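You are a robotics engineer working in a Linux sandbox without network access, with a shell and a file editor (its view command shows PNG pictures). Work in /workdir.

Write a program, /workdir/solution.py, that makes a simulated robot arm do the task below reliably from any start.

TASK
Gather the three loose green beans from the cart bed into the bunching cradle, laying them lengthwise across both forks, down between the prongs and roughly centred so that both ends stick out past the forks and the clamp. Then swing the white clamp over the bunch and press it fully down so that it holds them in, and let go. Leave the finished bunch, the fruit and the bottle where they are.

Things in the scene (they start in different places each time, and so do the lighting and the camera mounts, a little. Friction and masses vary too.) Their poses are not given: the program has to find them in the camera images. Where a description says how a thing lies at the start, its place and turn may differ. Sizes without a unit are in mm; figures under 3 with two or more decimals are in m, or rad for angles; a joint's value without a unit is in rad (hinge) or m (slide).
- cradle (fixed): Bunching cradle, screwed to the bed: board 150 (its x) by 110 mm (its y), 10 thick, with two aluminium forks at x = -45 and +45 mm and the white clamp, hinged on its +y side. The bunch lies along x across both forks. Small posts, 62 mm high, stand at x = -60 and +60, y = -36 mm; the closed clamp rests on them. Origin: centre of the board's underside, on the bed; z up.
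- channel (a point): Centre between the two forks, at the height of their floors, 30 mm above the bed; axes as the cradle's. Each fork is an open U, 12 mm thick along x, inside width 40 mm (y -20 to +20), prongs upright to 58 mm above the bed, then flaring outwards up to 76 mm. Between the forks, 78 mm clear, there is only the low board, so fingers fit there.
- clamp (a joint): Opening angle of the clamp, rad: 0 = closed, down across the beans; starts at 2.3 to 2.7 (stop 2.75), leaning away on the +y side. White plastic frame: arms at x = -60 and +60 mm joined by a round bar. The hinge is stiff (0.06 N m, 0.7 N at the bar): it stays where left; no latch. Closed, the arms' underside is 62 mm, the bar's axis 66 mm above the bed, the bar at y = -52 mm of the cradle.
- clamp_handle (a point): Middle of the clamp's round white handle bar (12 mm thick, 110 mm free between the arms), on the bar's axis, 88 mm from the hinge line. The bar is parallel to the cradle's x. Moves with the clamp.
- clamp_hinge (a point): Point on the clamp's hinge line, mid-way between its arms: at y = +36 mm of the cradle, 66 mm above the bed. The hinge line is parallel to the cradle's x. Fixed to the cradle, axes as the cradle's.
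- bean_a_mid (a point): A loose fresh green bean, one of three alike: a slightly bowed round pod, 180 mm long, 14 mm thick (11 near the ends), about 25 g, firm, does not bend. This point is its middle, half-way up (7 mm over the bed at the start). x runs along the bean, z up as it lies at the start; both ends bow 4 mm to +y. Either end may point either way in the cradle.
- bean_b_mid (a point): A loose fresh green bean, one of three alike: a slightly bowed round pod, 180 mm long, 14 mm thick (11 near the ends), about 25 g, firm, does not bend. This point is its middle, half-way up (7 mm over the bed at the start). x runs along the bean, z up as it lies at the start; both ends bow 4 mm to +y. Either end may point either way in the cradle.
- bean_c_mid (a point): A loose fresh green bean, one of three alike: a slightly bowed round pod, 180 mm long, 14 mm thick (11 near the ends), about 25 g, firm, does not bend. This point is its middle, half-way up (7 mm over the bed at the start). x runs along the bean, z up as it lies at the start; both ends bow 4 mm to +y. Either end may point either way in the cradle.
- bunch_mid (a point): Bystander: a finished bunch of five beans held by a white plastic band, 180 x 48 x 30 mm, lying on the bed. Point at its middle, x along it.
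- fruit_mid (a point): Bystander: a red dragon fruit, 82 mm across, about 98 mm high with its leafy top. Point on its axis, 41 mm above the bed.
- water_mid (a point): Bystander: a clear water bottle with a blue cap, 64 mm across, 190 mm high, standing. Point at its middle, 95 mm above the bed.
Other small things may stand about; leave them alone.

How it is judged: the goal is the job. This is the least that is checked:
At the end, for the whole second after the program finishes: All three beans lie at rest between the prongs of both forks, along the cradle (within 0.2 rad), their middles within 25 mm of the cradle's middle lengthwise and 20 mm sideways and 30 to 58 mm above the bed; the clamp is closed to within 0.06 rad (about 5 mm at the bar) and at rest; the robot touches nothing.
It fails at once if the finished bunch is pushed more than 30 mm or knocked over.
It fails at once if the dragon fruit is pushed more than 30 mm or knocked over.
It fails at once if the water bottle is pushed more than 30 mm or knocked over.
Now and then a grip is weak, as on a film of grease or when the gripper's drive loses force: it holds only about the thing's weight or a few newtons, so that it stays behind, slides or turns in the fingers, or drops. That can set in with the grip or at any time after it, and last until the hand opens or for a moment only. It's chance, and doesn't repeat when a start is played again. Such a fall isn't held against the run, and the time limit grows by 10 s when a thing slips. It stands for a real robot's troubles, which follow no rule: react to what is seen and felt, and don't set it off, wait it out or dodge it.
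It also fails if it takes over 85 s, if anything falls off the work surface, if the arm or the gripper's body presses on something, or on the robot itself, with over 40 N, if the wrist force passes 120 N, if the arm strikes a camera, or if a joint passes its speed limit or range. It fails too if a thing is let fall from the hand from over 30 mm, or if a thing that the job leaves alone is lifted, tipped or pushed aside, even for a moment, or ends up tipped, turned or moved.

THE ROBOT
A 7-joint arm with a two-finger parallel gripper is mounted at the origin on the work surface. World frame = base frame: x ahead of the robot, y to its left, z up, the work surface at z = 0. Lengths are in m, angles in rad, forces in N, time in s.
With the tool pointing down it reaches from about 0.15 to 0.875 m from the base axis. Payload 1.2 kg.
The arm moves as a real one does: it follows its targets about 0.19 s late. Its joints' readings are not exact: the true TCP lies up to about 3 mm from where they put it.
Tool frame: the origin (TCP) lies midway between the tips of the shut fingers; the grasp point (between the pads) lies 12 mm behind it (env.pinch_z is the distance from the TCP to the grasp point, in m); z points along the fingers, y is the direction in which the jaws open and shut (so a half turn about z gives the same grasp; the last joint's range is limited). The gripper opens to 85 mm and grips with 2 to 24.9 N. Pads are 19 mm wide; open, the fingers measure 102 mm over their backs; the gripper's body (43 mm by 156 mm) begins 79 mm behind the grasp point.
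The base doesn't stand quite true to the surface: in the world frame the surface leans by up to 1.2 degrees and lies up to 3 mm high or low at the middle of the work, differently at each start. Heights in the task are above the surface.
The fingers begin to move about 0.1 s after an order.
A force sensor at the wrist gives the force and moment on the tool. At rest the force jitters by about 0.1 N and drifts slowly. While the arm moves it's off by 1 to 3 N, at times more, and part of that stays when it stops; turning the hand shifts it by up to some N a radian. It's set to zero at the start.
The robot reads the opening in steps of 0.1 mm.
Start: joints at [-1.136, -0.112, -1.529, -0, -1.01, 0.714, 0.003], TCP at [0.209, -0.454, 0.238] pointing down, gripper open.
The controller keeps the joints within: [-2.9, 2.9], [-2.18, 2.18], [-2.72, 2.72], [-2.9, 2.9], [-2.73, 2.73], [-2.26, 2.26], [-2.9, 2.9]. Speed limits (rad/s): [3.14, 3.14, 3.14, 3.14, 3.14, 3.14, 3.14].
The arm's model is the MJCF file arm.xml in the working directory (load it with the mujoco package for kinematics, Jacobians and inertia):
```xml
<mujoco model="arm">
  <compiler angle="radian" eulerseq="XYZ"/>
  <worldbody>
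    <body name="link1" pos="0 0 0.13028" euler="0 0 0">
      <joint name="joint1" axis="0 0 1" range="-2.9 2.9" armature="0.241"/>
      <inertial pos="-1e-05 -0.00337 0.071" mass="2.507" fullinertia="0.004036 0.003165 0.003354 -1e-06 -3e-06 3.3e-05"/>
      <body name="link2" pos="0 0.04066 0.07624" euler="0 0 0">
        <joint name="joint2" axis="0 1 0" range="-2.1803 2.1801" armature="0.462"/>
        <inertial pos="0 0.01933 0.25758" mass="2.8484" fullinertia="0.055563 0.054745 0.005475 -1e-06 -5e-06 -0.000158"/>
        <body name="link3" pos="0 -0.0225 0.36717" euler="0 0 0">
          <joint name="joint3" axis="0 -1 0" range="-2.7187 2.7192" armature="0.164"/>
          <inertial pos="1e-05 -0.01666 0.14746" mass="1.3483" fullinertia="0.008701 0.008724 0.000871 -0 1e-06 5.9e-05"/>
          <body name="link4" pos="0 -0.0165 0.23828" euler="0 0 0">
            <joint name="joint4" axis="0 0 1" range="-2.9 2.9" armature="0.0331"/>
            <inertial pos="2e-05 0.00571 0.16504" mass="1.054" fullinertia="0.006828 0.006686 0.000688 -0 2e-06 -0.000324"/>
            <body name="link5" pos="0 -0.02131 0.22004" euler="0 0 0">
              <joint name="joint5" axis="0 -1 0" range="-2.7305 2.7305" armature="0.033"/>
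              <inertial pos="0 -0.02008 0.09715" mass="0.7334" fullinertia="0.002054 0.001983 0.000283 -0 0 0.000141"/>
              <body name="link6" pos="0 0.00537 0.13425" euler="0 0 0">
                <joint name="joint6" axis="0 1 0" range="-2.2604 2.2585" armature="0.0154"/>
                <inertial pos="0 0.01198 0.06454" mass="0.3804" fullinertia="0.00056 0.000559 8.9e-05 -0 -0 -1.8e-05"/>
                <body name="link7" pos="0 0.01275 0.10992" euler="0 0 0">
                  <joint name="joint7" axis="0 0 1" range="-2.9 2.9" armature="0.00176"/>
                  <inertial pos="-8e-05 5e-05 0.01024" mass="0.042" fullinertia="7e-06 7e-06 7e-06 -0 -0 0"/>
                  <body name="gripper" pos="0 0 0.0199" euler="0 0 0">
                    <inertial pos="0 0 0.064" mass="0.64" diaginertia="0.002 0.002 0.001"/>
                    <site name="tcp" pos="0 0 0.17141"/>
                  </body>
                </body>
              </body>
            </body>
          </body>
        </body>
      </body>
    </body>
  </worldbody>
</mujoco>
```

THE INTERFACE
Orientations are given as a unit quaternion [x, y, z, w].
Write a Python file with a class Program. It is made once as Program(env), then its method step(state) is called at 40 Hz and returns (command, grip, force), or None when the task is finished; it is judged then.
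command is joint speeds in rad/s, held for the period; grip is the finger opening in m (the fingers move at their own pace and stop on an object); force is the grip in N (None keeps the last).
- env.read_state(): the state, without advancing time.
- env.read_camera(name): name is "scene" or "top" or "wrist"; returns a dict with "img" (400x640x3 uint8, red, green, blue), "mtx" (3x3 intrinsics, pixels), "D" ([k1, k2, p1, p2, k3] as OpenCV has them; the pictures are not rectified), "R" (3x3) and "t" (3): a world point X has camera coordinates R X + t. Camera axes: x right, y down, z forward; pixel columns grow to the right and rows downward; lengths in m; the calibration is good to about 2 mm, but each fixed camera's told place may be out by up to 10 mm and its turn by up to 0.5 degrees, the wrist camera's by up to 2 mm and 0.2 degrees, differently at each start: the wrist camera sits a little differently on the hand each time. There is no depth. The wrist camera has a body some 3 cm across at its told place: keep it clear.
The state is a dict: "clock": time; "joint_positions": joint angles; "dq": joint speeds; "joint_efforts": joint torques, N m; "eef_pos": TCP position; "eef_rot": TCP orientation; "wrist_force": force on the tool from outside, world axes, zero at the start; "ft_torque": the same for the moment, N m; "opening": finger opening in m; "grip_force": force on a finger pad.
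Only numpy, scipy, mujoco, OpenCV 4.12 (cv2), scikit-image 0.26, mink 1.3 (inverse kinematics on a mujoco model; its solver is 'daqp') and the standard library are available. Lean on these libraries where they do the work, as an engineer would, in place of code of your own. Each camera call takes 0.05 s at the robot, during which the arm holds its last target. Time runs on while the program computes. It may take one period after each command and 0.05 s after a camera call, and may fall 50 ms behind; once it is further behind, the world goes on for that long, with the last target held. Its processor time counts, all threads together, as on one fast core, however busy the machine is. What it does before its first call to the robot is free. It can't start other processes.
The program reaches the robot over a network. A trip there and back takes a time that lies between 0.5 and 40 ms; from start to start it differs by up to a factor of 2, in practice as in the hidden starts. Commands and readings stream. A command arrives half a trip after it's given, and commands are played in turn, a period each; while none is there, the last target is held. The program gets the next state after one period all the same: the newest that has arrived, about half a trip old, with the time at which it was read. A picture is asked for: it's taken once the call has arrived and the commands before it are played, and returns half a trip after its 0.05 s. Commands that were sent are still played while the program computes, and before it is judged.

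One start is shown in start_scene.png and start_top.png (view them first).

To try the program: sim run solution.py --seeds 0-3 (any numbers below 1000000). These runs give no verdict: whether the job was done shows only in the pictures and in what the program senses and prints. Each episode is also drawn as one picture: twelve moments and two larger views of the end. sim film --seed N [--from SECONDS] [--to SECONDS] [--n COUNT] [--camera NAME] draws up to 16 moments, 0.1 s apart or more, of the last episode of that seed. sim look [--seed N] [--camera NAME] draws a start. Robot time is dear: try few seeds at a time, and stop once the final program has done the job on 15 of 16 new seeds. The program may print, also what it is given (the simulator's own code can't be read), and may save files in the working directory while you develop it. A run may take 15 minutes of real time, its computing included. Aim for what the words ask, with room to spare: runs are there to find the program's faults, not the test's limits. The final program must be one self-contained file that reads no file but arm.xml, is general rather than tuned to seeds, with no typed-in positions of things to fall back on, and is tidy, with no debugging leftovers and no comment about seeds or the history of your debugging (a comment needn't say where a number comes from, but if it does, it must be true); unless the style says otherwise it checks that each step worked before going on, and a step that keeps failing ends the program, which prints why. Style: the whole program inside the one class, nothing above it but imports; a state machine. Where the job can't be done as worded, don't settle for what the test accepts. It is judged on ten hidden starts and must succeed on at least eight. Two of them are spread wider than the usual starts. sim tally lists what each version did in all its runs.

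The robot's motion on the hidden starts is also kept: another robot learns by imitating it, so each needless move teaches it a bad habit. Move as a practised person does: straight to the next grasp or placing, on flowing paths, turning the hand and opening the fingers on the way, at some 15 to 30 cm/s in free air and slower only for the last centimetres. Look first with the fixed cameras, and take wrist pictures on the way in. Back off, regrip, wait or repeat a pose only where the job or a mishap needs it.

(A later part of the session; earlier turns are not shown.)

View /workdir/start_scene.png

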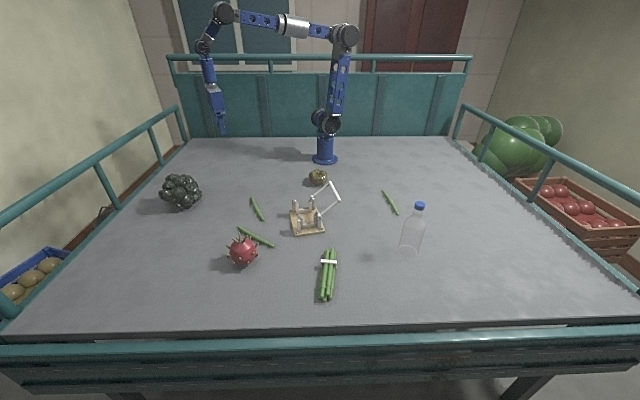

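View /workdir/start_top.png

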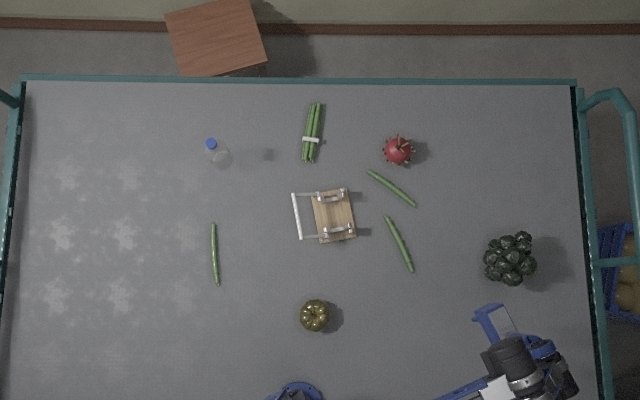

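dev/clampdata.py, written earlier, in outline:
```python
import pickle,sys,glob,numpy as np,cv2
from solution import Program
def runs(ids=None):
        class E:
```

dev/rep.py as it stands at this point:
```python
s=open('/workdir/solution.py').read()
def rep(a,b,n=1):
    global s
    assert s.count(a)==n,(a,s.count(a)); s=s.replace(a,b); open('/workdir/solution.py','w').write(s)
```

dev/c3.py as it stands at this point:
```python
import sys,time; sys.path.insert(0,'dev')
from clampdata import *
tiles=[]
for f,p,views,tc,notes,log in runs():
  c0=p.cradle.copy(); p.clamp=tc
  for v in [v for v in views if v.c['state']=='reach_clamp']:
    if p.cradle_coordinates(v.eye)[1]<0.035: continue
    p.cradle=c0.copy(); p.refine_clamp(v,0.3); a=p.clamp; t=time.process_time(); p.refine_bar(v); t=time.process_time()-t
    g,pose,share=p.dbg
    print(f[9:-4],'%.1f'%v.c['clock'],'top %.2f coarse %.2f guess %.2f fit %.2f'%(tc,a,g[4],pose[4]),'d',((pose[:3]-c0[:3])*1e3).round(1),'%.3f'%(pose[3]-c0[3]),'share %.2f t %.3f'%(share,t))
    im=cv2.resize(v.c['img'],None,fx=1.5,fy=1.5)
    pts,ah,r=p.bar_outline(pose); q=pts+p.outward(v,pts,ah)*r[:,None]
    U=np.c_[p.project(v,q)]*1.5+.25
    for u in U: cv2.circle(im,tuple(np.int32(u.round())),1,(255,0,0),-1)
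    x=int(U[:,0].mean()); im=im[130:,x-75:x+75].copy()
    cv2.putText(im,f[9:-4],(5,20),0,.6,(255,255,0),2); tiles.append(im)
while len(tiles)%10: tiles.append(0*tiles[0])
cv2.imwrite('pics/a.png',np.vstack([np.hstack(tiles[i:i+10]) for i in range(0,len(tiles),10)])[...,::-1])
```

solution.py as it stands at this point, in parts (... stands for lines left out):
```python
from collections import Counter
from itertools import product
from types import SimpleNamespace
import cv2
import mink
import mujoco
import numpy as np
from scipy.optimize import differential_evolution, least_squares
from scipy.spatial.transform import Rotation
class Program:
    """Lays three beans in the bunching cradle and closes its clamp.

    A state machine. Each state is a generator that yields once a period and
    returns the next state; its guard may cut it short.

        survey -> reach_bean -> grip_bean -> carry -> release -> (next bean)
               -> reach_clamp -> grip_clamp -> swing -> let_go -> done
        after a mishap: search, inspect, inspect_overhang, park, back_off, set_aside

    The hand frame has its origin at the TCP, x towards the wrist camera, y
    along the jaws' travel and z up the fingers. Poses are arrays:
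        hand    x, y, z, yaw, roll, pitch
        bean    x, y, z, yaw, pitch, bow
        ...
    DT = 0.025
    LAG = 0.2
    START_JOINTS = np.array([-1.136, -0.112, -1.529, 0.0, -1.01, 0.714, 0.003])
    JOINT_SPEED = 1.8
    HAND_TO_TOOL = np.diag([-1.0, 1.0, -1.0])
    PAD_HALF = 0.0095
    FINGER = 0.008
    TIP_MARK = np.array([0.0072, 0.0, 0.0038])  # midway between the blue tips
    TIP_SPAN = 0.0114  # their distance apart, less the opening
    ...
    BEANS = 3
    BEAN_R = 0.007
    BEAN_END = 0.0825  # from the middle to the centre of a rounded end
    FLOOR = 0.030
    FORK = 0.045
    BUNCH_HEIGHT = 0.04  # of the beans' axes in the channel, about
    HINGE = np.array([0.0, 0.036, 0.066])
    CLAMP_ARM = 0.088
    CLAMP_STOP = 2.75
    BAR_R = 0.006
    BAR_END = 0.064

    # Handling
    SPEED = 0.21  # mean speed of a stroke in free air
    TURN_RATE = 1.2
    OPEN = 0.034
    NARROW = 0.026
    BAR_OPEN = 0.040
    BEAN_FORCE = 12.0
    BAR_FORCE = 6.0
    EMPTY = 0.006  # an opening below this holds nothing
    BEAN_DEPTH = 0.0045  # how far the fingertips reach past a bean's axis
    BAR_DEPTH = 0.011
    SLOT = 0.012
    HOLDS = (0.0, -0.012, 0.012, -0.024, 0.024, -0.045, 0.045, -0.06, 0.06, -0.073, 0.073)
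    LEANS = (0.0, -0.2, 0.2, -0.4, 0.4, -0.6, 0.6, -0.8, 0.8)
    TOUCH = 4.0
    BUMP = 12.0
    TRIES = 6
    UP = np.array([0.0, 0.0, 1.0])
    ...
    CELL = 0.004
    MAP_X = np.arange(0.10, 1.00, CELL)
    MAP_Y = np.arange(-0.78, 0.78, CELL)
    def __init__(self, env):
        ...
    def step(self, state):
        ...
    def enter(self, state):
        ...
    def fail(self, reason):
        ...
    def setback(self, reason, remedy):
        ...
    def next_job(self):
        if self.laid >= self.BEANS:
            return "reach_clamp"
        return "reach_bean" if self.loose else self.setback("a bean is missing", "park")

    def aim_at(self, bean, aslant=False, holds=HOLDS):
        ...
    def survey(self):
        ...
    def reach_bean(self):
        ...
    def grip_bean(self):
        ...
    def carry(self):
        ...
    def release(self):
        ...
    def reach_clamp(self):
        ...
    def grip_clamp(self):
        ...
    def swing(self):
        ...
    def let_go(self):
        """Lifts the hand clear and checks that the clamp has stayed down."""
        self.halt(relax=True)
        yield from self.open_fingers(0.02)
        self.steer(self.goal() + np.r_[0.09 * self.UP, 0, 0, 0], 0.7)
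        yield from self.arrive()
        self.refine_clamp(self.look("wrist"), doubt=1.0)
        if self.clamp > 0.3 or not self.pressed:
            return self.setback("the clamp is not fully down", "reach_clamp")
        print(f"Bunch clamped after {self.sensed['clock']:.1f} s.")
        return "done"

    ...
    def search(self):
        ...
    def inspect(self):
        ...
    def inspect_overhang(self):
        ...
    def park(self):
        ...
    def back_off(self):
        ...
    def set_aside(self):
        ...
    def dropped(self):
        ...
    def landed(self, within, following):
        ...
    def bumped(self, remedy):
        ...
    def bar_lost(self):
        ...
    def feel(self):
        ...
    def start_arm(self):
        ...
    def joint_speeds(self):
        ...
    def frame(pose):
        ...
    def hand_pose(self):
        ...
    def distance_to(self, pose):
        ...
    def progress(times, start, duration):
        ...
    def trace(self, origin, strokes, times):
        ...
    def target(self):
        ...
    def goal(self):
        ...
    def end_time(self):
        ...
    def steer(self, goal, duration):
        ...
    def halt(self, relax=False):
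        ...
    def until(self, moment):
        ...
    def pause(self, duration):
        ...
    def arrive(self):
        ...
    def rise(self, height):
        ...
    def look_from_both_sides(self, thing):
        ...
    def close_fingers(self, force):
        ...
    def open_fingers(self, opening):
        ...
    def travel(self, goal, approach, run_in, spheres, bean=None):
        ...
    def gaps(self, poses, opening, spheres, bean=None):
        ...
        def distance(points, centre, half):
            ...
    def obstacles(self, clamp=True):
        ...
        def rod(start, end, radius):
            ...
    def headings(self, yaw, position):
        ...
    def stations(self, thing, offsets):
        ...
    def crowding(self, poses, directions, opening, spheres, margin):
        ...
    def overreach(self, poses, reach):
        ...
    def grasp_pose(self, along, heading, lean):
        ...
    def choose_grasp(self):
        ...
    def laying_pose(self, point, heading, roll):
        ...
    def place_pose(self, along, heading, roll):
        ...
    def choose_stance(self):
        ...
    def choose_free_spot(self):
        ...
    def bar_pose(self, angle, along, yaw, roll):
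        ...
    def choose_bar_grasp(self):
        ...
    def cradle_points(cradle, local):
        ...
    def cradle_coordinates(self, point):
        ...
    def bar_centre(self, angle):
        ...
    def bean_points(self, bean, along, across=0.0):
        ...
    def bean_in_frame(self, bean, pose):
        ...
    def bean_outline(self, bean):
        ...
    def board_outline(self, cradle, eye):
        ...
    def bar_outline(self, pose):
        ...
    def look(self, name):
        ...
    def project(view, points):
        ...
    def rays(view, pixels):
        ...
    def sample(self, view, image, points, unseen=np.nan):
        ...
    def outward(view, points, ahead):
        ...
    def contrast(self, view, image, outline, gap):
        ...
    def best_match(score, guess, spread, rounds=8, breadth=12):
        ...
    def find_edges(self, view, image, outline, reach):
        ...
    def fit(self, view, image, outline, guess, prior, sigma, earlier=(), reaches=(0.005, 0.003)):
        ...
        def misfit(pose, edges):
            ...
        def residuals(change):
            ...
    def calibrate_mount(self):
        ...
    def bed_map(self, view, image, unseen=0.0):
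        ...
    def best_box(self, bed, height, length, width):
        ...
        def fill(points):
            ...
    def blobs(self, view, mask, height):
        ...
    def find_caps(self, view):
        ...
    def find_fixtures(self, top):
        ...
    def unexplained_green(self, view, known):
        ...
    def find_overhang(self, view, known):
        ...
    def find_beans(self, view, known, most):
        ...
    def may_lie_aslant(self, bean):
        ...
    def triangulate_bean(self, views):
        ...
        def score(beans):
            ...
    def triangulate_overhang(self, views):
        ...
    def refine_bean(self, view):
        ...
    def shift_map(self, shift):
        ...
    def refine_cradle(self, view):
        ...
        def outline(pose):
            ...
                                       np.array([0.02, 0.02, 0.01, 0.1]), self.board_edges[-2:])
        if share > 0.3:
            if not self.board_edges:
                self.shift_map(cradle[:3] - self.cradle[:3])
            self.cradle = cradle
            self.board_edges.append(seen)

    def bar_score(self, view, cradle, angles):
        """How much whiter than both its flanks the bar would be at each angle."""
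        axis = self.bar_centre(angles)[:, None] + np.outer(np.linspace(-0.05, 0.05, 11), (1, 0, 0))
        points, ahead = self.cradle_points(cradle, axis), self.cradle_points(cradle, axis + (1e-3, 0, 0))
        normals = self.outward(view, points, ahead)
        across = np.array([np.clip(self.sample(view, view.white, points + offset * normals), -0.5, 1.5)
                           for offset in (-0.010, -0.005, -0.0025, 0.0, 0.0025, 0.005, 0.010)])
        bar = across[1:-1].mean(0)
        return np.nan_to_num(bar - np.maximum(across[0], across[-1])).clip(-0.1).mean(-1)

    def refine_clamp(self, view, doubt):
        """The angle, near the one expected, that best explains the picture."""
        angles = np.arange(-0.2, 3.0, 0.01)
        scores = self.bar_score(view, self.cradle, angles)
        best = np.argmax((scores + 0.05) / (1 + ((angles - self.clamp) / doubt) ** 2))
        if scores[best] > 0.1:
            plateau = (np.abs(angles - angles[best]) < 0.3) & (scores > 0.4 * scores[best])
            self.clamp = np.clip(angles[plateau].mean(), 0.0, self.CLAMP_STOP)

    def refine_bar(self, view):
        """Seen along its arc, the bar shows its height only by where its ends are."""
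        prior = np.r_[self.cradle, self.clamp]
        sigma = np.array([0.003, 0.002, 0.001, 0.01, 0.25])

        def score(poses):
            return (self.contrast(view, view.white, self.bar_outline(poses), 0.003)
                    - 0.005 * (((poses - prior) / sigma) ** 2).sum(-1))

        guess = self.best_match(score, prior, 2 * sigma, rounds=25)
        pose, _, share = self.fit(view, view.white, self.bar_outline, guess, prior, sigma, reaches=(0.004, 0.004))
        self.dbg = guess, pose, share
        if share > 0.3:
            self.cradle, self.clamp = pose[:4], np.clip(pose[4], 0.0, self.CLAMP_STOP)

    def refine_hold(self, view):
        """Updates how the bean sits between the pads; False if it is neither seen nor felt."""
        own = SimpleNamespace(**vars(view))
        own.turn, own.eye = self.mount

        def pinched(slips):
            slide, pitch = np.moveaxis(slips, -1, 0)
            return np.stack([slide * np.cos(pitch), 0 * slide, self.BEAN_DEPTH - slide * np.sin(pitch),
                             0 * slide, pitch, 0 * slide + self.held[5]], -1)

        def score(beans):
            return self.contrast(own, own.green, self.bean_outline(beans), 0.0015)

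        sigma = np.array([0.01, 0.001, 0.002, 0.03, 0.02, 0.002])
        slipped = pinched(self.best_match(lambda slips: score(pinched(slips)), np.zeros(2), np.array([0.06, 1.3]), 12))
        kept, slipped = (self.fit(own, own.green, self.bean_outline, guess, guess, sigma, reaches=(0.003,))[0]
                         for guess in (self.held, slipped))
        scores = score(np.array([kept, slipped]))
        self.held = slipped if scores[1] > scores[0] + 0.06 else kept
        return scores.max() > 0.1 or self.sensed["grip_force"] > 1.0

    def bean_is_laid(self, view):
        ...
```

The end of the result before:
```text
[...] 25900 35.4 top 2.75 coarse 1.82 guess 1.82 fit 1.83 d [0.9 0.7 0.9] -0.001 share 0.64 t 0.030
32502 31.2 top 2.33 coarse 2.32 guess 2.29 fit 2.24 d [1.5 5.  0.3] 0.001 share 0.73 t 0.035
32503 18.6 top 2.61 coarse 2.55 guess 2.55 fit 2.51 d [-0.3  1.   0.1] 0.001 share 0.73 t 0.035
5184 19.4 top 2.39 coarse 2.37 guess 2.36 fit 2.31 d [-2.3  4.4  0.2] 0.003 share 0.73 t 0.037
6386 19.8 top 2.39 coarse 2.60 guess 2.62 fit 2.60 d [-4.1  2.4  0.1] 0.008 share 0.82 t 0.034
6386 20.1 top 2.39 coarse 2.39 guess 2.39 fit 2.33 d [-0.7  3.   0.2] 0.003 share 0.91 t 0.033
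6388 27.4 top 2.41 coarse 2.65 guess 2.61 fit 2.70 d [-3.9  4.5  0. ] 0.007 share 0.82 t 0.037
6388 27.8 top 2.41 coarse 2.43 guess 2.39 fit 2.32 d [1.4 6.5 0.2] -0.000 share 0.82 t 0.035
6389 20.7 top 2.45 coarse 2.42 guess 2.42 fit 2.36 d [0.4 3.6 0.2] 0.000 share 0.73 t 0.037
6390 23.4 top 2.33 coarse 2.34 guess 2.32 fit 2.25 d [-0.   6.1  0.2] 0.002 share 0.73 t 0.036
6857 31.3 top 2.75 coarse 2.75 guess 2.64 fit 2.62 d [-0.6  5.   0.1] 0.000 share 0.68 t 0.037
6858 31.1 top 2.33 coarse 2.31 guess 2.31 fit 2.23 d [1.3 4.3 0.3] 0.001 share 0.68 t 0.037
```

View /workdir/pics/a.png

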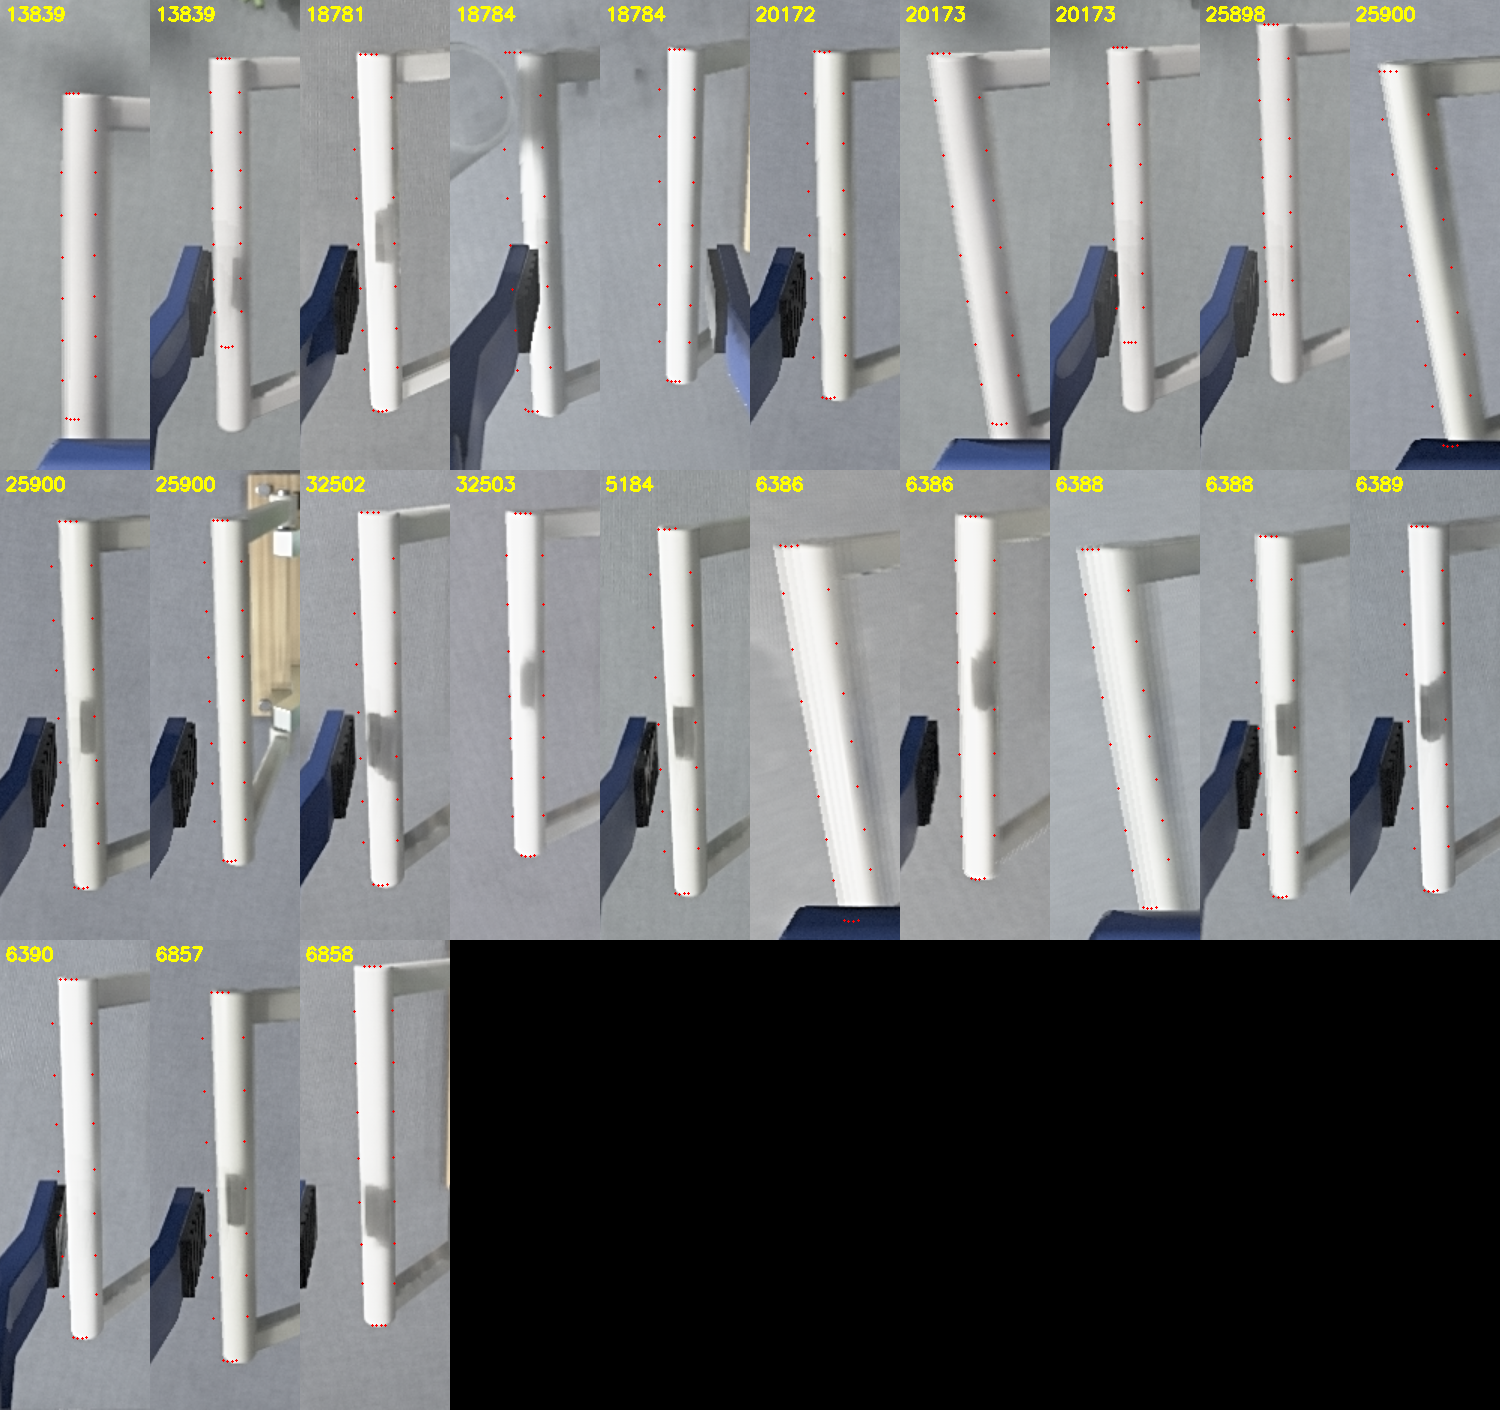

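```bash
cd /workdir && python - <<'E'
import sys,re; sys.path.insert(0,'dev')
s=open('solution.py').read()
a=s.index('    def refine_bar(self'); b=s.index('    def refine_hold(self')
s=s[:a]+'''    def refine_bar(self, view):
        """Seen along its arc, the bar shows its height only by where its ends are."""
        prior = np.r_[self.cradle, self.clamp]
        spread = np.array([0.006, 0.006, 0.0005, 0.02, 0.45])

        def score(poses):
            outline = self.bar_outline(poses)
            # The narrow gap tells the sharp outline from soft shading.
            match = 0.4 * self.contrast(view, view.white, outline, 0.003) + self.contrast(view, view.white, outline, 0.0008)
            return match - 0.04 * (((poses - prior) / spread) ** 2).sum(-1) - np.maximum(poses[:, 4] - self.CLAMP_STOP, 0)

        pose = self.best_match(score, prior, spread, rounds=40)
        self.dbg = pose, pose, score(pose[None])[0]
        if score(pose[None]) > 0.15:
            self.cradle, self.clamp = pose[:4], np.clip(pose[4], 0.0, self.CLAMP_STOP)

'''+s[b:]
s=s.replace('BAR_END = 0.064','BAR_END = 0.065')
open('solution.py','w').write(s)
E
sed -i 's/if p.cradle_coordinates(v.eye)\[1\]<0.035: continue/if p.cradle_coordinates(v.eye)[1]<0.045 or p.cradle_coordinates(v.eye)[2]<0.27: continue/' dev/c3.py; OMP_NUM_THREADS=1 python dev/c3.py
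```

View /workdir/pics/a.png

```text
13839 29.8 top 2.65 coarse 2.74 guess 2.58 fit 2.58 d [-0.4  2.6  0. ] 0.001 share 1.05 t 0.052
18781 18.6 top 2.57 coarse 2.60 guess 2.55 fit 2.55 d [-2.8  0.3  0. ] -0.001 share 1.31 t 0.054
18784 19.0 top 2.53 coarse 2.70 guess 2.44 fit 2.44 d [-2.1  2.7  0. ] 0.002 share 0.60 t 0.057
18784 21.8 top 2.53 coarse 2.25 guess 2.24 fit 2.24 d [-2.8 -0.1 -0. ] 0.003 share 1.09 t 0.052
20172 26.3 top 2.75 coarse 2.75 guess 2.63 fit 2.63 d [-0.7  2.6  0. ] 0.003 share 1.25 t 0.057
20173 37.9 top 2.65 coarse 2.72 guess 2.58 fit 2.58 d [0.1 1.9 0. ] -0.000 share 1.01 t 0.054
25898 20.0 top 2.65 coarse 2.72 guess 2.60 fit 2.60 d [-0.8  4.2  0. ] -0.005 share 0.99 t 0.056
25900 32.0 top 2.75 coarse 2.75 guess 2.64 fit 2.64 d [-0.6  1.9  0. ] 0.003 share 1.21 t 0.058
32502 31.2 top 2.33 coarse 2.32 guess 2.26 fit 2.26 d [0.3 2.3 0.1] 0.002 share 1.06 t 0.054
32503 18.6 top 2.61 coarse 2.55 guess 2.53 fit 2.53 d [-1.5 -0.1 -0. ] 0.003 share 1.30 t 0.050
5184 19.4 top 2.39 coarse 2.37 guess 2.33 fit 2.33 d [-3.3  0.9  0. ] 0.005 share 1.14 t 0.048
6386 20.1 top 2.39 coarse 2.39 guess 2.36 fit 2.36 d [-2.1  1.6  0. ] 0.005 share 1.30 t 0.049
6388 27.8 top 2.41 coarse 2.43 guess 2.34 fit 2.34 d [-0.2  4.7  0. ] 0.004 share 1.24 t 0.053
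6389 20.7 top 2.45 coarse 2.42 guess 2.37 fit 2.37 d [-1.   1.1 -0. ] 0.003 share 1.21 t 0.048
6390 23.4 top 2.33 coarse 2.34 guess 2.29 fit 2.29 d [-0.3  2.   0. ] 0.003 share 1.28 t 0.053
6857 31.3 top 2.75 coarse 2.75 guess 2.64 fit 2.64 d [-1.5  1.8  0. ] -0.000 share 1.22 t 0.051
6858 31.1 top 2.33 coarse 2.31 guess 2.27 fit 2.27 d [0.1 1.9 0. ] 0.005 share 1.15 t 0.051
```

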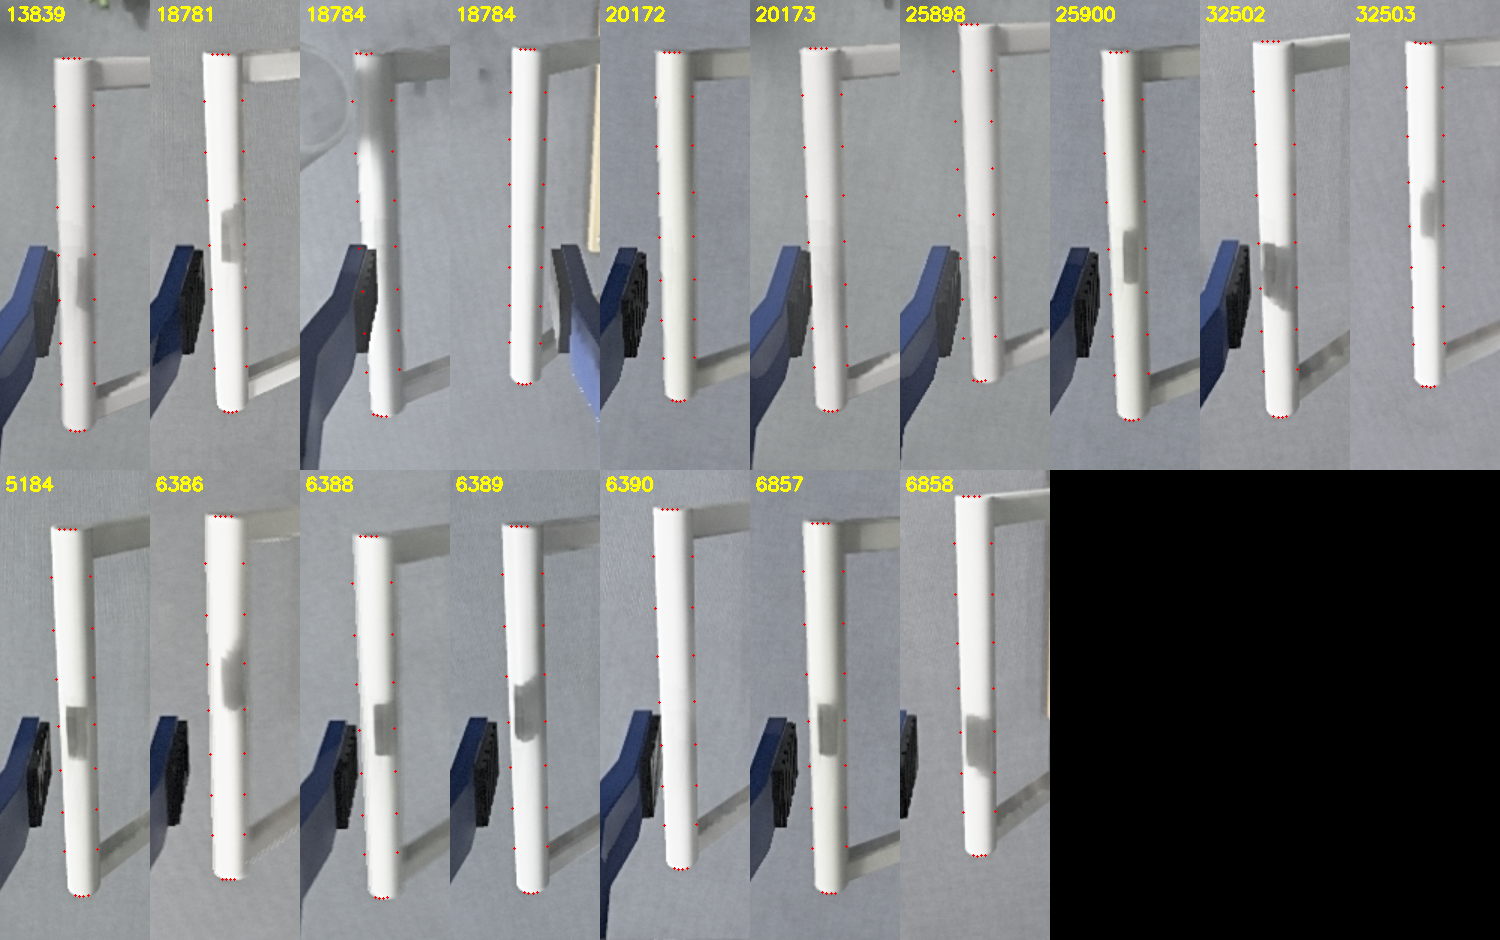

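```bash
cd /workdir && python - <<'E'
import sys,re; sys.path.insert(0,'dev')
s=open('solution.py').read()
a=s.index('    def refine_bar(self'); b=s.index('    def refine_hold(self')
s=s[:a]+'''    def refine_bar(self, view):
        """Fits the bar's whole outline: seen along its arc, only its ends tell its height."""
        prior = np.r_[self.cradle, self.clamp]
        spread = np.array([0.006, 0.006, 0.0005, 0.02, 0.45])

        def score(poses):
            outline = self.bar_outline(poses)
            soft, sharp = (self.contrast(view, view.white, outline, gap) for gap in (0.003, 0.0007))
            past_stop = np.maximum(poses[:, 4] - self.CLAMP_STOP, 0.0)
            return 0.25 * soft + sharp - 0.03 * (((poses - prior) / spread) ** 2).sum(1) - past_stop

        pose = self.best_match(score, prior, spread, rounds=35)
        self.dbg = pose, pose, score(pose[None])[0]
        if score(pose[None]) > 0.15:
            self.cradle, self.clamp = pose[:4], np.clip(pose[4], 0.0, self.CLAMP_STOP)

'''+s[b:]
s=s.replace('BAR_END = 0.065','BAR_END = 0.066')
open('solution.py','w').write(s)
E
OMP_NUM_THREADS=1 python dev/c3.py; cat > dev/c4.py <<'E'
import sys,time; sys.path.insert(0,'dev')
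from clampdata import *
rng=np.random.default_rng(0)
for f,p,views,tc,notes,log in runs():
  c0=p.cradle.copy()
  for v in [v for v in views if v.c['state']=='reach_clamp']:
    e=p.cradle_coordinates(v.eye)
    if e[1]<0.04 or e[2]<0.27: continue
    p.cradle=c0.copy(); p.clamp=tc; p.refine_clamp(v,0.3); p.refine_bar(v); a=p.clamp
    ref=p.cradle_points(p.cradle,p.bar_centre(np.array([a])))[0]; E=[]
    for k in range(20):
        p.cradle=c0+np.r_[rng.uniform(-.003,.003,3),0]; p.clamp=min(a+rng.uniform(-.3,.3),2.75); p.refine_clamp(v,0.3); p.refine_bar(v)
        E.append(p.cradle_points(p.cradle,p.bar_centre(np.array([p.clamp])))[0]-ref)
    print(f,'%.2f'%a,(np.abs(E).max(0)*1e3).round(1))
E
OMP_NUM_THREADS=1 python dev/c4.py
```

```text
13839 29.8 top 2.65 coarse 2.74 guess 2.62 fit 2.62 d [-1.2  1.2 -0. ] 0.004 share 0.88 t 0.040
18781 18.6 top 2.57 coarse 2.60 guess 2.59 fit 2.59 d [-3.4 -1.1  0.1] 0.003 share 1.09 t 0.040
18784 19.0 top 2.53 coarse 2.70 guess 2.47 fit 2.47 d [-3.5  1.5 -0. ] 0.005 share 0.50 t 0.042
18784 21.8 top 2.53 coarse 2.25 guess 2.28 fit 2.28 d [-3.8 -0.8  0. ] 0.002 share 0.88 t 0.040
20172 26.3 top 2.75 coarse 2.75 guess 2.67 fit 2.67 d [-1.6  1.2  0. ] 0.004 share 1.05 t 0.042
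20173 37.9 top 2.65 coarse 2.72 guess 2.61 fit 2.61 d [-0.8  0.5  0. ] 0.000 share 0.84 t 0.046
25898 20.0 top 2.65 coarse 2.72 guess 2.63 fit 2.63 d [-1.2  0.8  0. ] -0.004 share 0.81 t 0.042
25900 32.0 top 2.75 coarse 2.75 guess 2.67 fit 2.67 d [-1.3  0.7  0. ] 0.005 share 1.03 t 0.044
32502 31.2 top 2.33 coarse 2.32 guess 2.30 fit 2.30 d [-1.3  0.1 -0. ] 0.001 share 0.88 t 0.043
32503 18.6 top 2.61 coarse 2.55 guess 2.57 fit 2.57 d [-3.  -1.4  0. ] 0.004 share 1.07 t 0.042
5184 19.4 top 2.39 coarse 2.37 guess 2.36 fit 2.36 d [-4.1 -1.4  0. ] 0.007 share 0.96 t 0.044
6386 20.1 top 2.39 coarse 2.39 guess 2.39 fit 2.39 d [-3.5  0.   0. ] 0.008 share 1.09 t 0.043
6388 27.8 top 2.41 coarse 2.43 guess 2.38 fit 2.38 d [-2.   2.8 -0. ] 0.005 share 1.03 t 0.041
6389 20.7 top 2.45 coarse 2.42 guess 2.41 fit 2.41 d [-2.4 -0.6 -0. ] 0.004 share 1.05 t 0.042
6390 23.4 top 2.33 coarse 2.34 guess 2.33 fit 2.33 d [-1.  -0.6  0.1] 0.002 share 1.09 t 0.040
6857 31.3 top 2.75 coarse 2.75 guess 2.67 fit 2.67 d [-2.4  0.4 -0. ] 0.000 share 1.05 t 0.040
6858 31.1 top 2.33 coarse 2.31 guess 2.31 fit 2.31 d [-1.4 -0.6  0.1] 0.004 share 0.97 t 0.039
data/run_13839.pkl 2.75 [11.2 77.4 54.6]
data/run_13839.pkl 2.62 [0.  0.1 0.2]
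data/run_18781.pkl 2.59 [0.1 0.1 0.1]
data/run_18784.pkl 2.47 [0.7 2.7 0.4]
data/run_18784.pkl 2.28 [0.9 2.2 0.5]
data/run_20172.pkl 2.67 [0.1 0.  0.1]
data/run_20173.pkl 2.61 [ 1.7  2.1 12.8]
data/run_25898.pkl 2.63 [0.5 2.4 0.6]
data/run_25900.pkl 2.67 [0.  0.1 0.1]
data/run_25900.pkl 1.87 [0.5 0.3 4.2]
data/run_32502.pkl 2.30 [0.1 0.1 0.1]
data/run_32503.pkl 2.57 [ 0.8  1.4 11.6]
data/run_5184.pkl 2.36 [0.1 0.  0.2]
data/run_6386.pkl 2.39 [0.1 0.1 0.3]
data/run_6388.pkl 2.38 [ 6.7  0.7 14.3]
data/run_6389.pkl 2.41 [0.  0.  0.1]
data/run_6390.pkl 2.33 [1.2 1.  9.9]
data/run_6857.pkl 2.67 [0.  0.1 0.1]
data/run_6858.pkl 2.31 [0.  0.  0.2]
```

```bash
cd /workdir && python - <<'E'
import sys; sys.path.insert(0,'dev')
from rep import rep
rep('''            soft, sharp = (self.contrast(view, view.white, outline, gap) for gap in (0.003, 0.0007))
            past_stop = np.maximum(poses[:, 4] - self.CLAMP_STOP, 0.0)
            return 0.25 * soft + sharp - 0.03''','''            match = sum(weight * self.contrast(view, view.white, outline, gap)
                        for gap, weight in ((0.007, 0.25), (0.0025, 0.15), (0.0007, 1.0)))
            past_stop = np.maximum(poses[:, 4] - self.CLAMP_STOP, 0.0)
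            return match - 0.03''')
rep("rounds=35)","rounds=25, breadth=20)")
E
OMP_NUM_THREADS=1 python dev/c3.py;OMP_NUM_THREADS=1 python dev/c4.py
```

```text
13839 29.8 top 2.65 coarse 2.74 guess 2.62 fit 2.62 d [-1.5  1.1  0. ] 0.000 share 1.06 t 0.056
18781 18.6 top 2.57 coarse 2.60 guess 2.59 fit 2.59 d [-3.6 -1.   0. ] 0.002 share 1.29 t 0.052
18784 19.0 top 2.53 coarse 2.70 guess 2.47 fit 2.47 d [-3.6  1.5 -0. ] 0.004 share 0.62 t 0.054
18784 21.8 top 2.53 coarse 2.25 guess 2.29 fit 2.29 d [-4.6 -3.2 -0. ] 0.003 share 1.11 t 0.055
20172 26.3 top 2.75 coarse 2.75 guess 2.67 fit 2.67 d [-1.6  1.2  0.1] 0.005 share 1.27 t 0.055
20173 37.9 top 2.65 coarse 2.72 guess 2.61 fit 2.61 d [-0.8  0.6  0. ] 0.000 share 1.01 t 0.060
25898 20.0 top 2.65 coarse 2.72 guess 2.63 fit 2.63 d [-1.   0.8  0. ] -0.002 share 0.99 t 0.058
25900 32.0 top 2.75 coarse 2.75 guess 2.67 fit 2.67 d [-1.3  0.9 -0. ] 0.006 share 1.25 t 0.061
32502 31.2 top 2.33 coarse 2.32 guess 2.30 fit 2.30 d [-1.2  0.   0. ] 0.002 share 1.08 t 0.059
32503 18.6 top 2.61 coarse 2.55 guess 2.57 fit 2.57 d [-3.1 -1.4  0.1] 0.004 share 1.25 t 0.057
5184 19.4 top 2.39 coarse 2.37 guess 2.36 fit 2.36 d [-4.2 -1.3  0. ] 0.007 share 1.15 t 0.058
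6386 20.1 top 2.39 coarse 2.39 guess 2.40 fit 2.40 d [-3.6 -0.2  0.1] 0.009 share 1.26 t 0.053
6388 27.8 top 2.41 coarse 2.43 guess 2.38 fit 2.38 d [-2.2  2.8  0.1] 0.003 share 1.21 t 0.051
6389 20.7 top 2.45 coarse 2.42 guess 2.41 fit 2.41 d [-2.4 -0.5 -0. ] 0.004 share 1.25 t 0.053
6390 23.4 top 2.33 coarse 2.34 guess 2.33 fit 2.33 d [-1.  -0.6  0.1] 0.002 share 1.29 t 0.052
6857 31.3 top 2.75 coarse 2.75 guess 2.67 fit 2.67 d [-2.5  0.4  0.2] -0.001 share 1.25 t 0.052
6858 31.1 top 2.33 coarse 2.31 guess 2.31 fit 2.31 d [-1.5 -0.4 -0.1] 0.003 share 1.14 t 0.056
data/run_13839.pkl 2.75 [11.6 77.1 53.9]
data/run_13839.pkl 2.62 [0.1 0.1 0.2]
data/run_18781.pkl 2.59 [0.1 0.1 0.1]
data/run_18784.pkl 2.47 [0.3 0.1 0.4]
data/run_18784.pkl 2.29 [0.9 2.1 1.1]
data/run_20172.pkl 2.67 [0.3 0.1 0.3]
data/run_20173.pkl 2.61 [0.5 2.  0.2]
data/run_25898.pkl 2.63 [0.5 2.5 0.7]
data/run_25900.pkl 2.67 [0.1 0.1 0.1]
data/run_25900.pkl 1.87 [0.5 0.4 4.6]
data/run_32502.pkl 2.30 [0.2 0.1 0.3]
data/run_32503.pkl 2.57 [0.2 0.1 0.2]
data/run_5184.pkl 2.36 [0.2 0.1 0.4]
data/run_6386.pkl 2.40 [0.1 0.2 0.3]
data/run_6388.pkl 2.38 [0.3 0.2 0.6]
data/run_6389.pkl 2.41 [0.1 0.1 0.1]
data/run_6390.pkl 2.33 [0.1 0.1 0.3]
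data/run_6857.pkl 2.67 [0.1 0.1 0.2]
data/run_6858.pkl 2.31 [0.1 0.1 0.2]
```

```bash
cd /workdir && cat > dev/c5.py <<'E'
import sys,time; sys.path.insert(0,'dev')
from clampdata import *
for f,p,views,tc,notes,log in runs():
  c0=p.cradle.copy()
  for v in [v for v in views if v.c['state']=='let_go']:
    p.cradle=c0.copy(); p.clamp=0.; p.refine_clamp(v,1.); a=p.clamp; p.refine_bar(v); g,pose,sh=p.dbg
    print(f,'%.2f %.3f'%(a,pose[4]),((pose[:3]-c0[:3])*1e3).round(1),round(sh,2))
E
OMP_NUM_THREADS=1 python dev/c5.py
```

```text
data/run_13839.pkl 0.00 -0.008 [ 0.   0.5 -0. ] 1.28
data/run_18781.pkl 0.00 -0.029 [-1.8 -0.5 -0.1] 1.35
data/run_18784.pkl 0.00 -0.022 [-1.8  0.6 -0. ] 1.4
data/run_20172.pkl 0.00 -0.013 [-0.4  0.1 -0. ] 1.62
data/run_20173.pkl 0.00 -0.011 [-0.2  0.1 -0.1] 1.32
data/run_25898.pkl 0.00 -0.013 [0.4 0.6 0. ] 1.34
data/run_25900.pkl 0.00 -0.021 [-0.1  0.1 -0.1] 1.59
data/run_32502.pkl 0.00 -0.018 [-0.6 -1.2  0. ] 1.62
data/run_32503.pkl 0.01 -0.044 [-1.4 -0.9 -0.1] 1.53
data/run_5184.pkl 0.03 -0.029 [-2.1 -0.3 -0. ] 1.67
data/run_6386.pkl 0.02 -0.045 [-2.4  0.6  0.1] 1.37
data/run_6388.pkl 0.00 -0.010 [-1.4  0.4 -0. ] 1.43
data/run_6389.pkl 0.01 -0.026 [-1.4 -0.9  0. ] 1.54
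data/run_6390.pkl 0.00 -0.014 [-0.4  0.4 -0. ] 1.58
data/run_6857.pkl 0.01 -0.017 [-0.8 -0.1 -0.1] 1.54
data/run_6858.pkl 0.00 -0.010 [-0.2 -1.2 -0. ] 1.73
```

```bash
cd /workdir && python - <<'E'
import sys; sys.path.insert(0,'dev')
from rep import rep
rep("        self.dbg = pose, pose, score(pose[None])[0]\n","")
rep('''            self.clamp = np.clip(angles[plateau].mean(), 0.0, self.CLAMP_STOP)
''','''            self.clamp = np.clip(angles[plateau].mean(), 0.0, self.CLAMP_STOP)
        self.refine_bar(view)
''')
rep("if self.clamp > 0.3 or not self.pressed:","if self.clamp > 0.04 or not self.pressed:")
E
grep -n "def bar_score" -A45 solution.py; awk 'length>120' solution.py; grep -n dbg solution.py; sim run dev/dbg.py --seeds 203
```

```text
1161:    def bar_score(self, view, cradle, angles):
1162-        """How much whiter than both its flanks the bar would be at each angle."""
1163-        axis = self.bar_centre(angles)[:, None] + np.outer(np.linspace(-0.05, 0.05, 11), (1, 0, 0))
1164-        points, ahead = self.cradle_points(cradle, axis), self.cradle_points(cradle, axis + (1e-3, 0, 0))
1165-        normals = self.outward(view, points, ahead)
1166-        across = np.array([np.clip(self.sample(view, view.white, points + offset * normals), -0.5, 1.5)
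1167-                           for offset in (-0.010, -0.005, -0.0025, 0.0, 0.0025, 0.005, 0.010)])
1168-        bar = across[1:-1].mean(0)
1169-        return np.nan_to_num(bar - np.maximum(across[0], across[-1])).clip(-0.1).mean(-1)
1170-
1171-    def refine_clamp(self, view, doubt):
1172-        """The angle, near the one expected, that best explains the picture."""
1173-        angles = np.arange(-0.2, 3.0, 0.01)
1174-        scores = self.bar_score(view, self.cradle, angles)
1175-        best = np.argmax((scores + 0.05) / (1 + ((angles - self.clamp) / doubt) ** 2))
1176-        if scores[best] > 0.1:
1177-            plateau = (np.abs(angles - angles[best]) < 0.3) & (scores > 0.4 * scores[best])
1178-            self.clamp = np.clip(angles[plateau].mean(), 0.0, self.CLAMP_STOP)
1179-        self.refine_bar(view)
1180-
1181-    def refine_bar(self, view):
1182-        """Fits the bar's whole outline: seen along its arc, only its ends tell its height."""
1183-        prior = np.r_[self.cradle, self.clamp]
1184-        spread = np.array([0.006, 0.006, 0.0005, 0.02, 0.45])
1185-
1186-        def score(poses):
1187-            outline = self.bar_outline(poses)
1188-            match = sum(weight * self.contrast(view, view.white, outline, gap)
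1189-                        for gap, weight in ((0.007, 0.25), (0.0025, 0.15), (0.0007, 1.0)))
1190-            past_stop = np.maximum(poses[:, 4] - self.CLAMP_STOP, 0.0)
1191-            return match - 0.03 * (((poses - prior) / spread) ** 2).sum(1) - past_stop
1192-
1193-        pose = self.best_match(score, prior, spread, rounds=25, breadth=20)
1194-        if score(pose[None]) > 0.15:
1195-            self.cradle, self.clamp = pose[:4], np.clip(pose[4], 0.0, self.CLAMP_STOP)
1196-
1197-    def refine_hold(self, view):
1198-        """Updates how the bean sits between the pads; False if it is neither seen nor felt."""
1199-        own = SimpleNamespace(**vars(view))
1200-        own.turn, own.eye = self.mount
1201-
1202-        def pinched(slips):
1203-            slide, pitch = np.moveaxis(slips, -1, 0)
1204-            return np.stack([slide * np.cos(pitch), 0 * slide, self.BEAN_DEPTH - slide * np.sin(pitch),
1205-                             0 * slide, pitch, 0 * slide + self.held[5]], -1)
1206-
seed 203: ran (24.74 s, 0.05 s of it while the program computed)
  peaks (forces smoothed over 0.04 s; joint_speed as a share of its limit): {'wrist_N': 9.93, 'joint_speed': 0.43}
  printed:
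    Bunch clamped after 23.4 s.
    /workdir/data/run_22288.pkl
seed 203 drawn, picture: /workdir/pics/film_37_203.png
1 run
```

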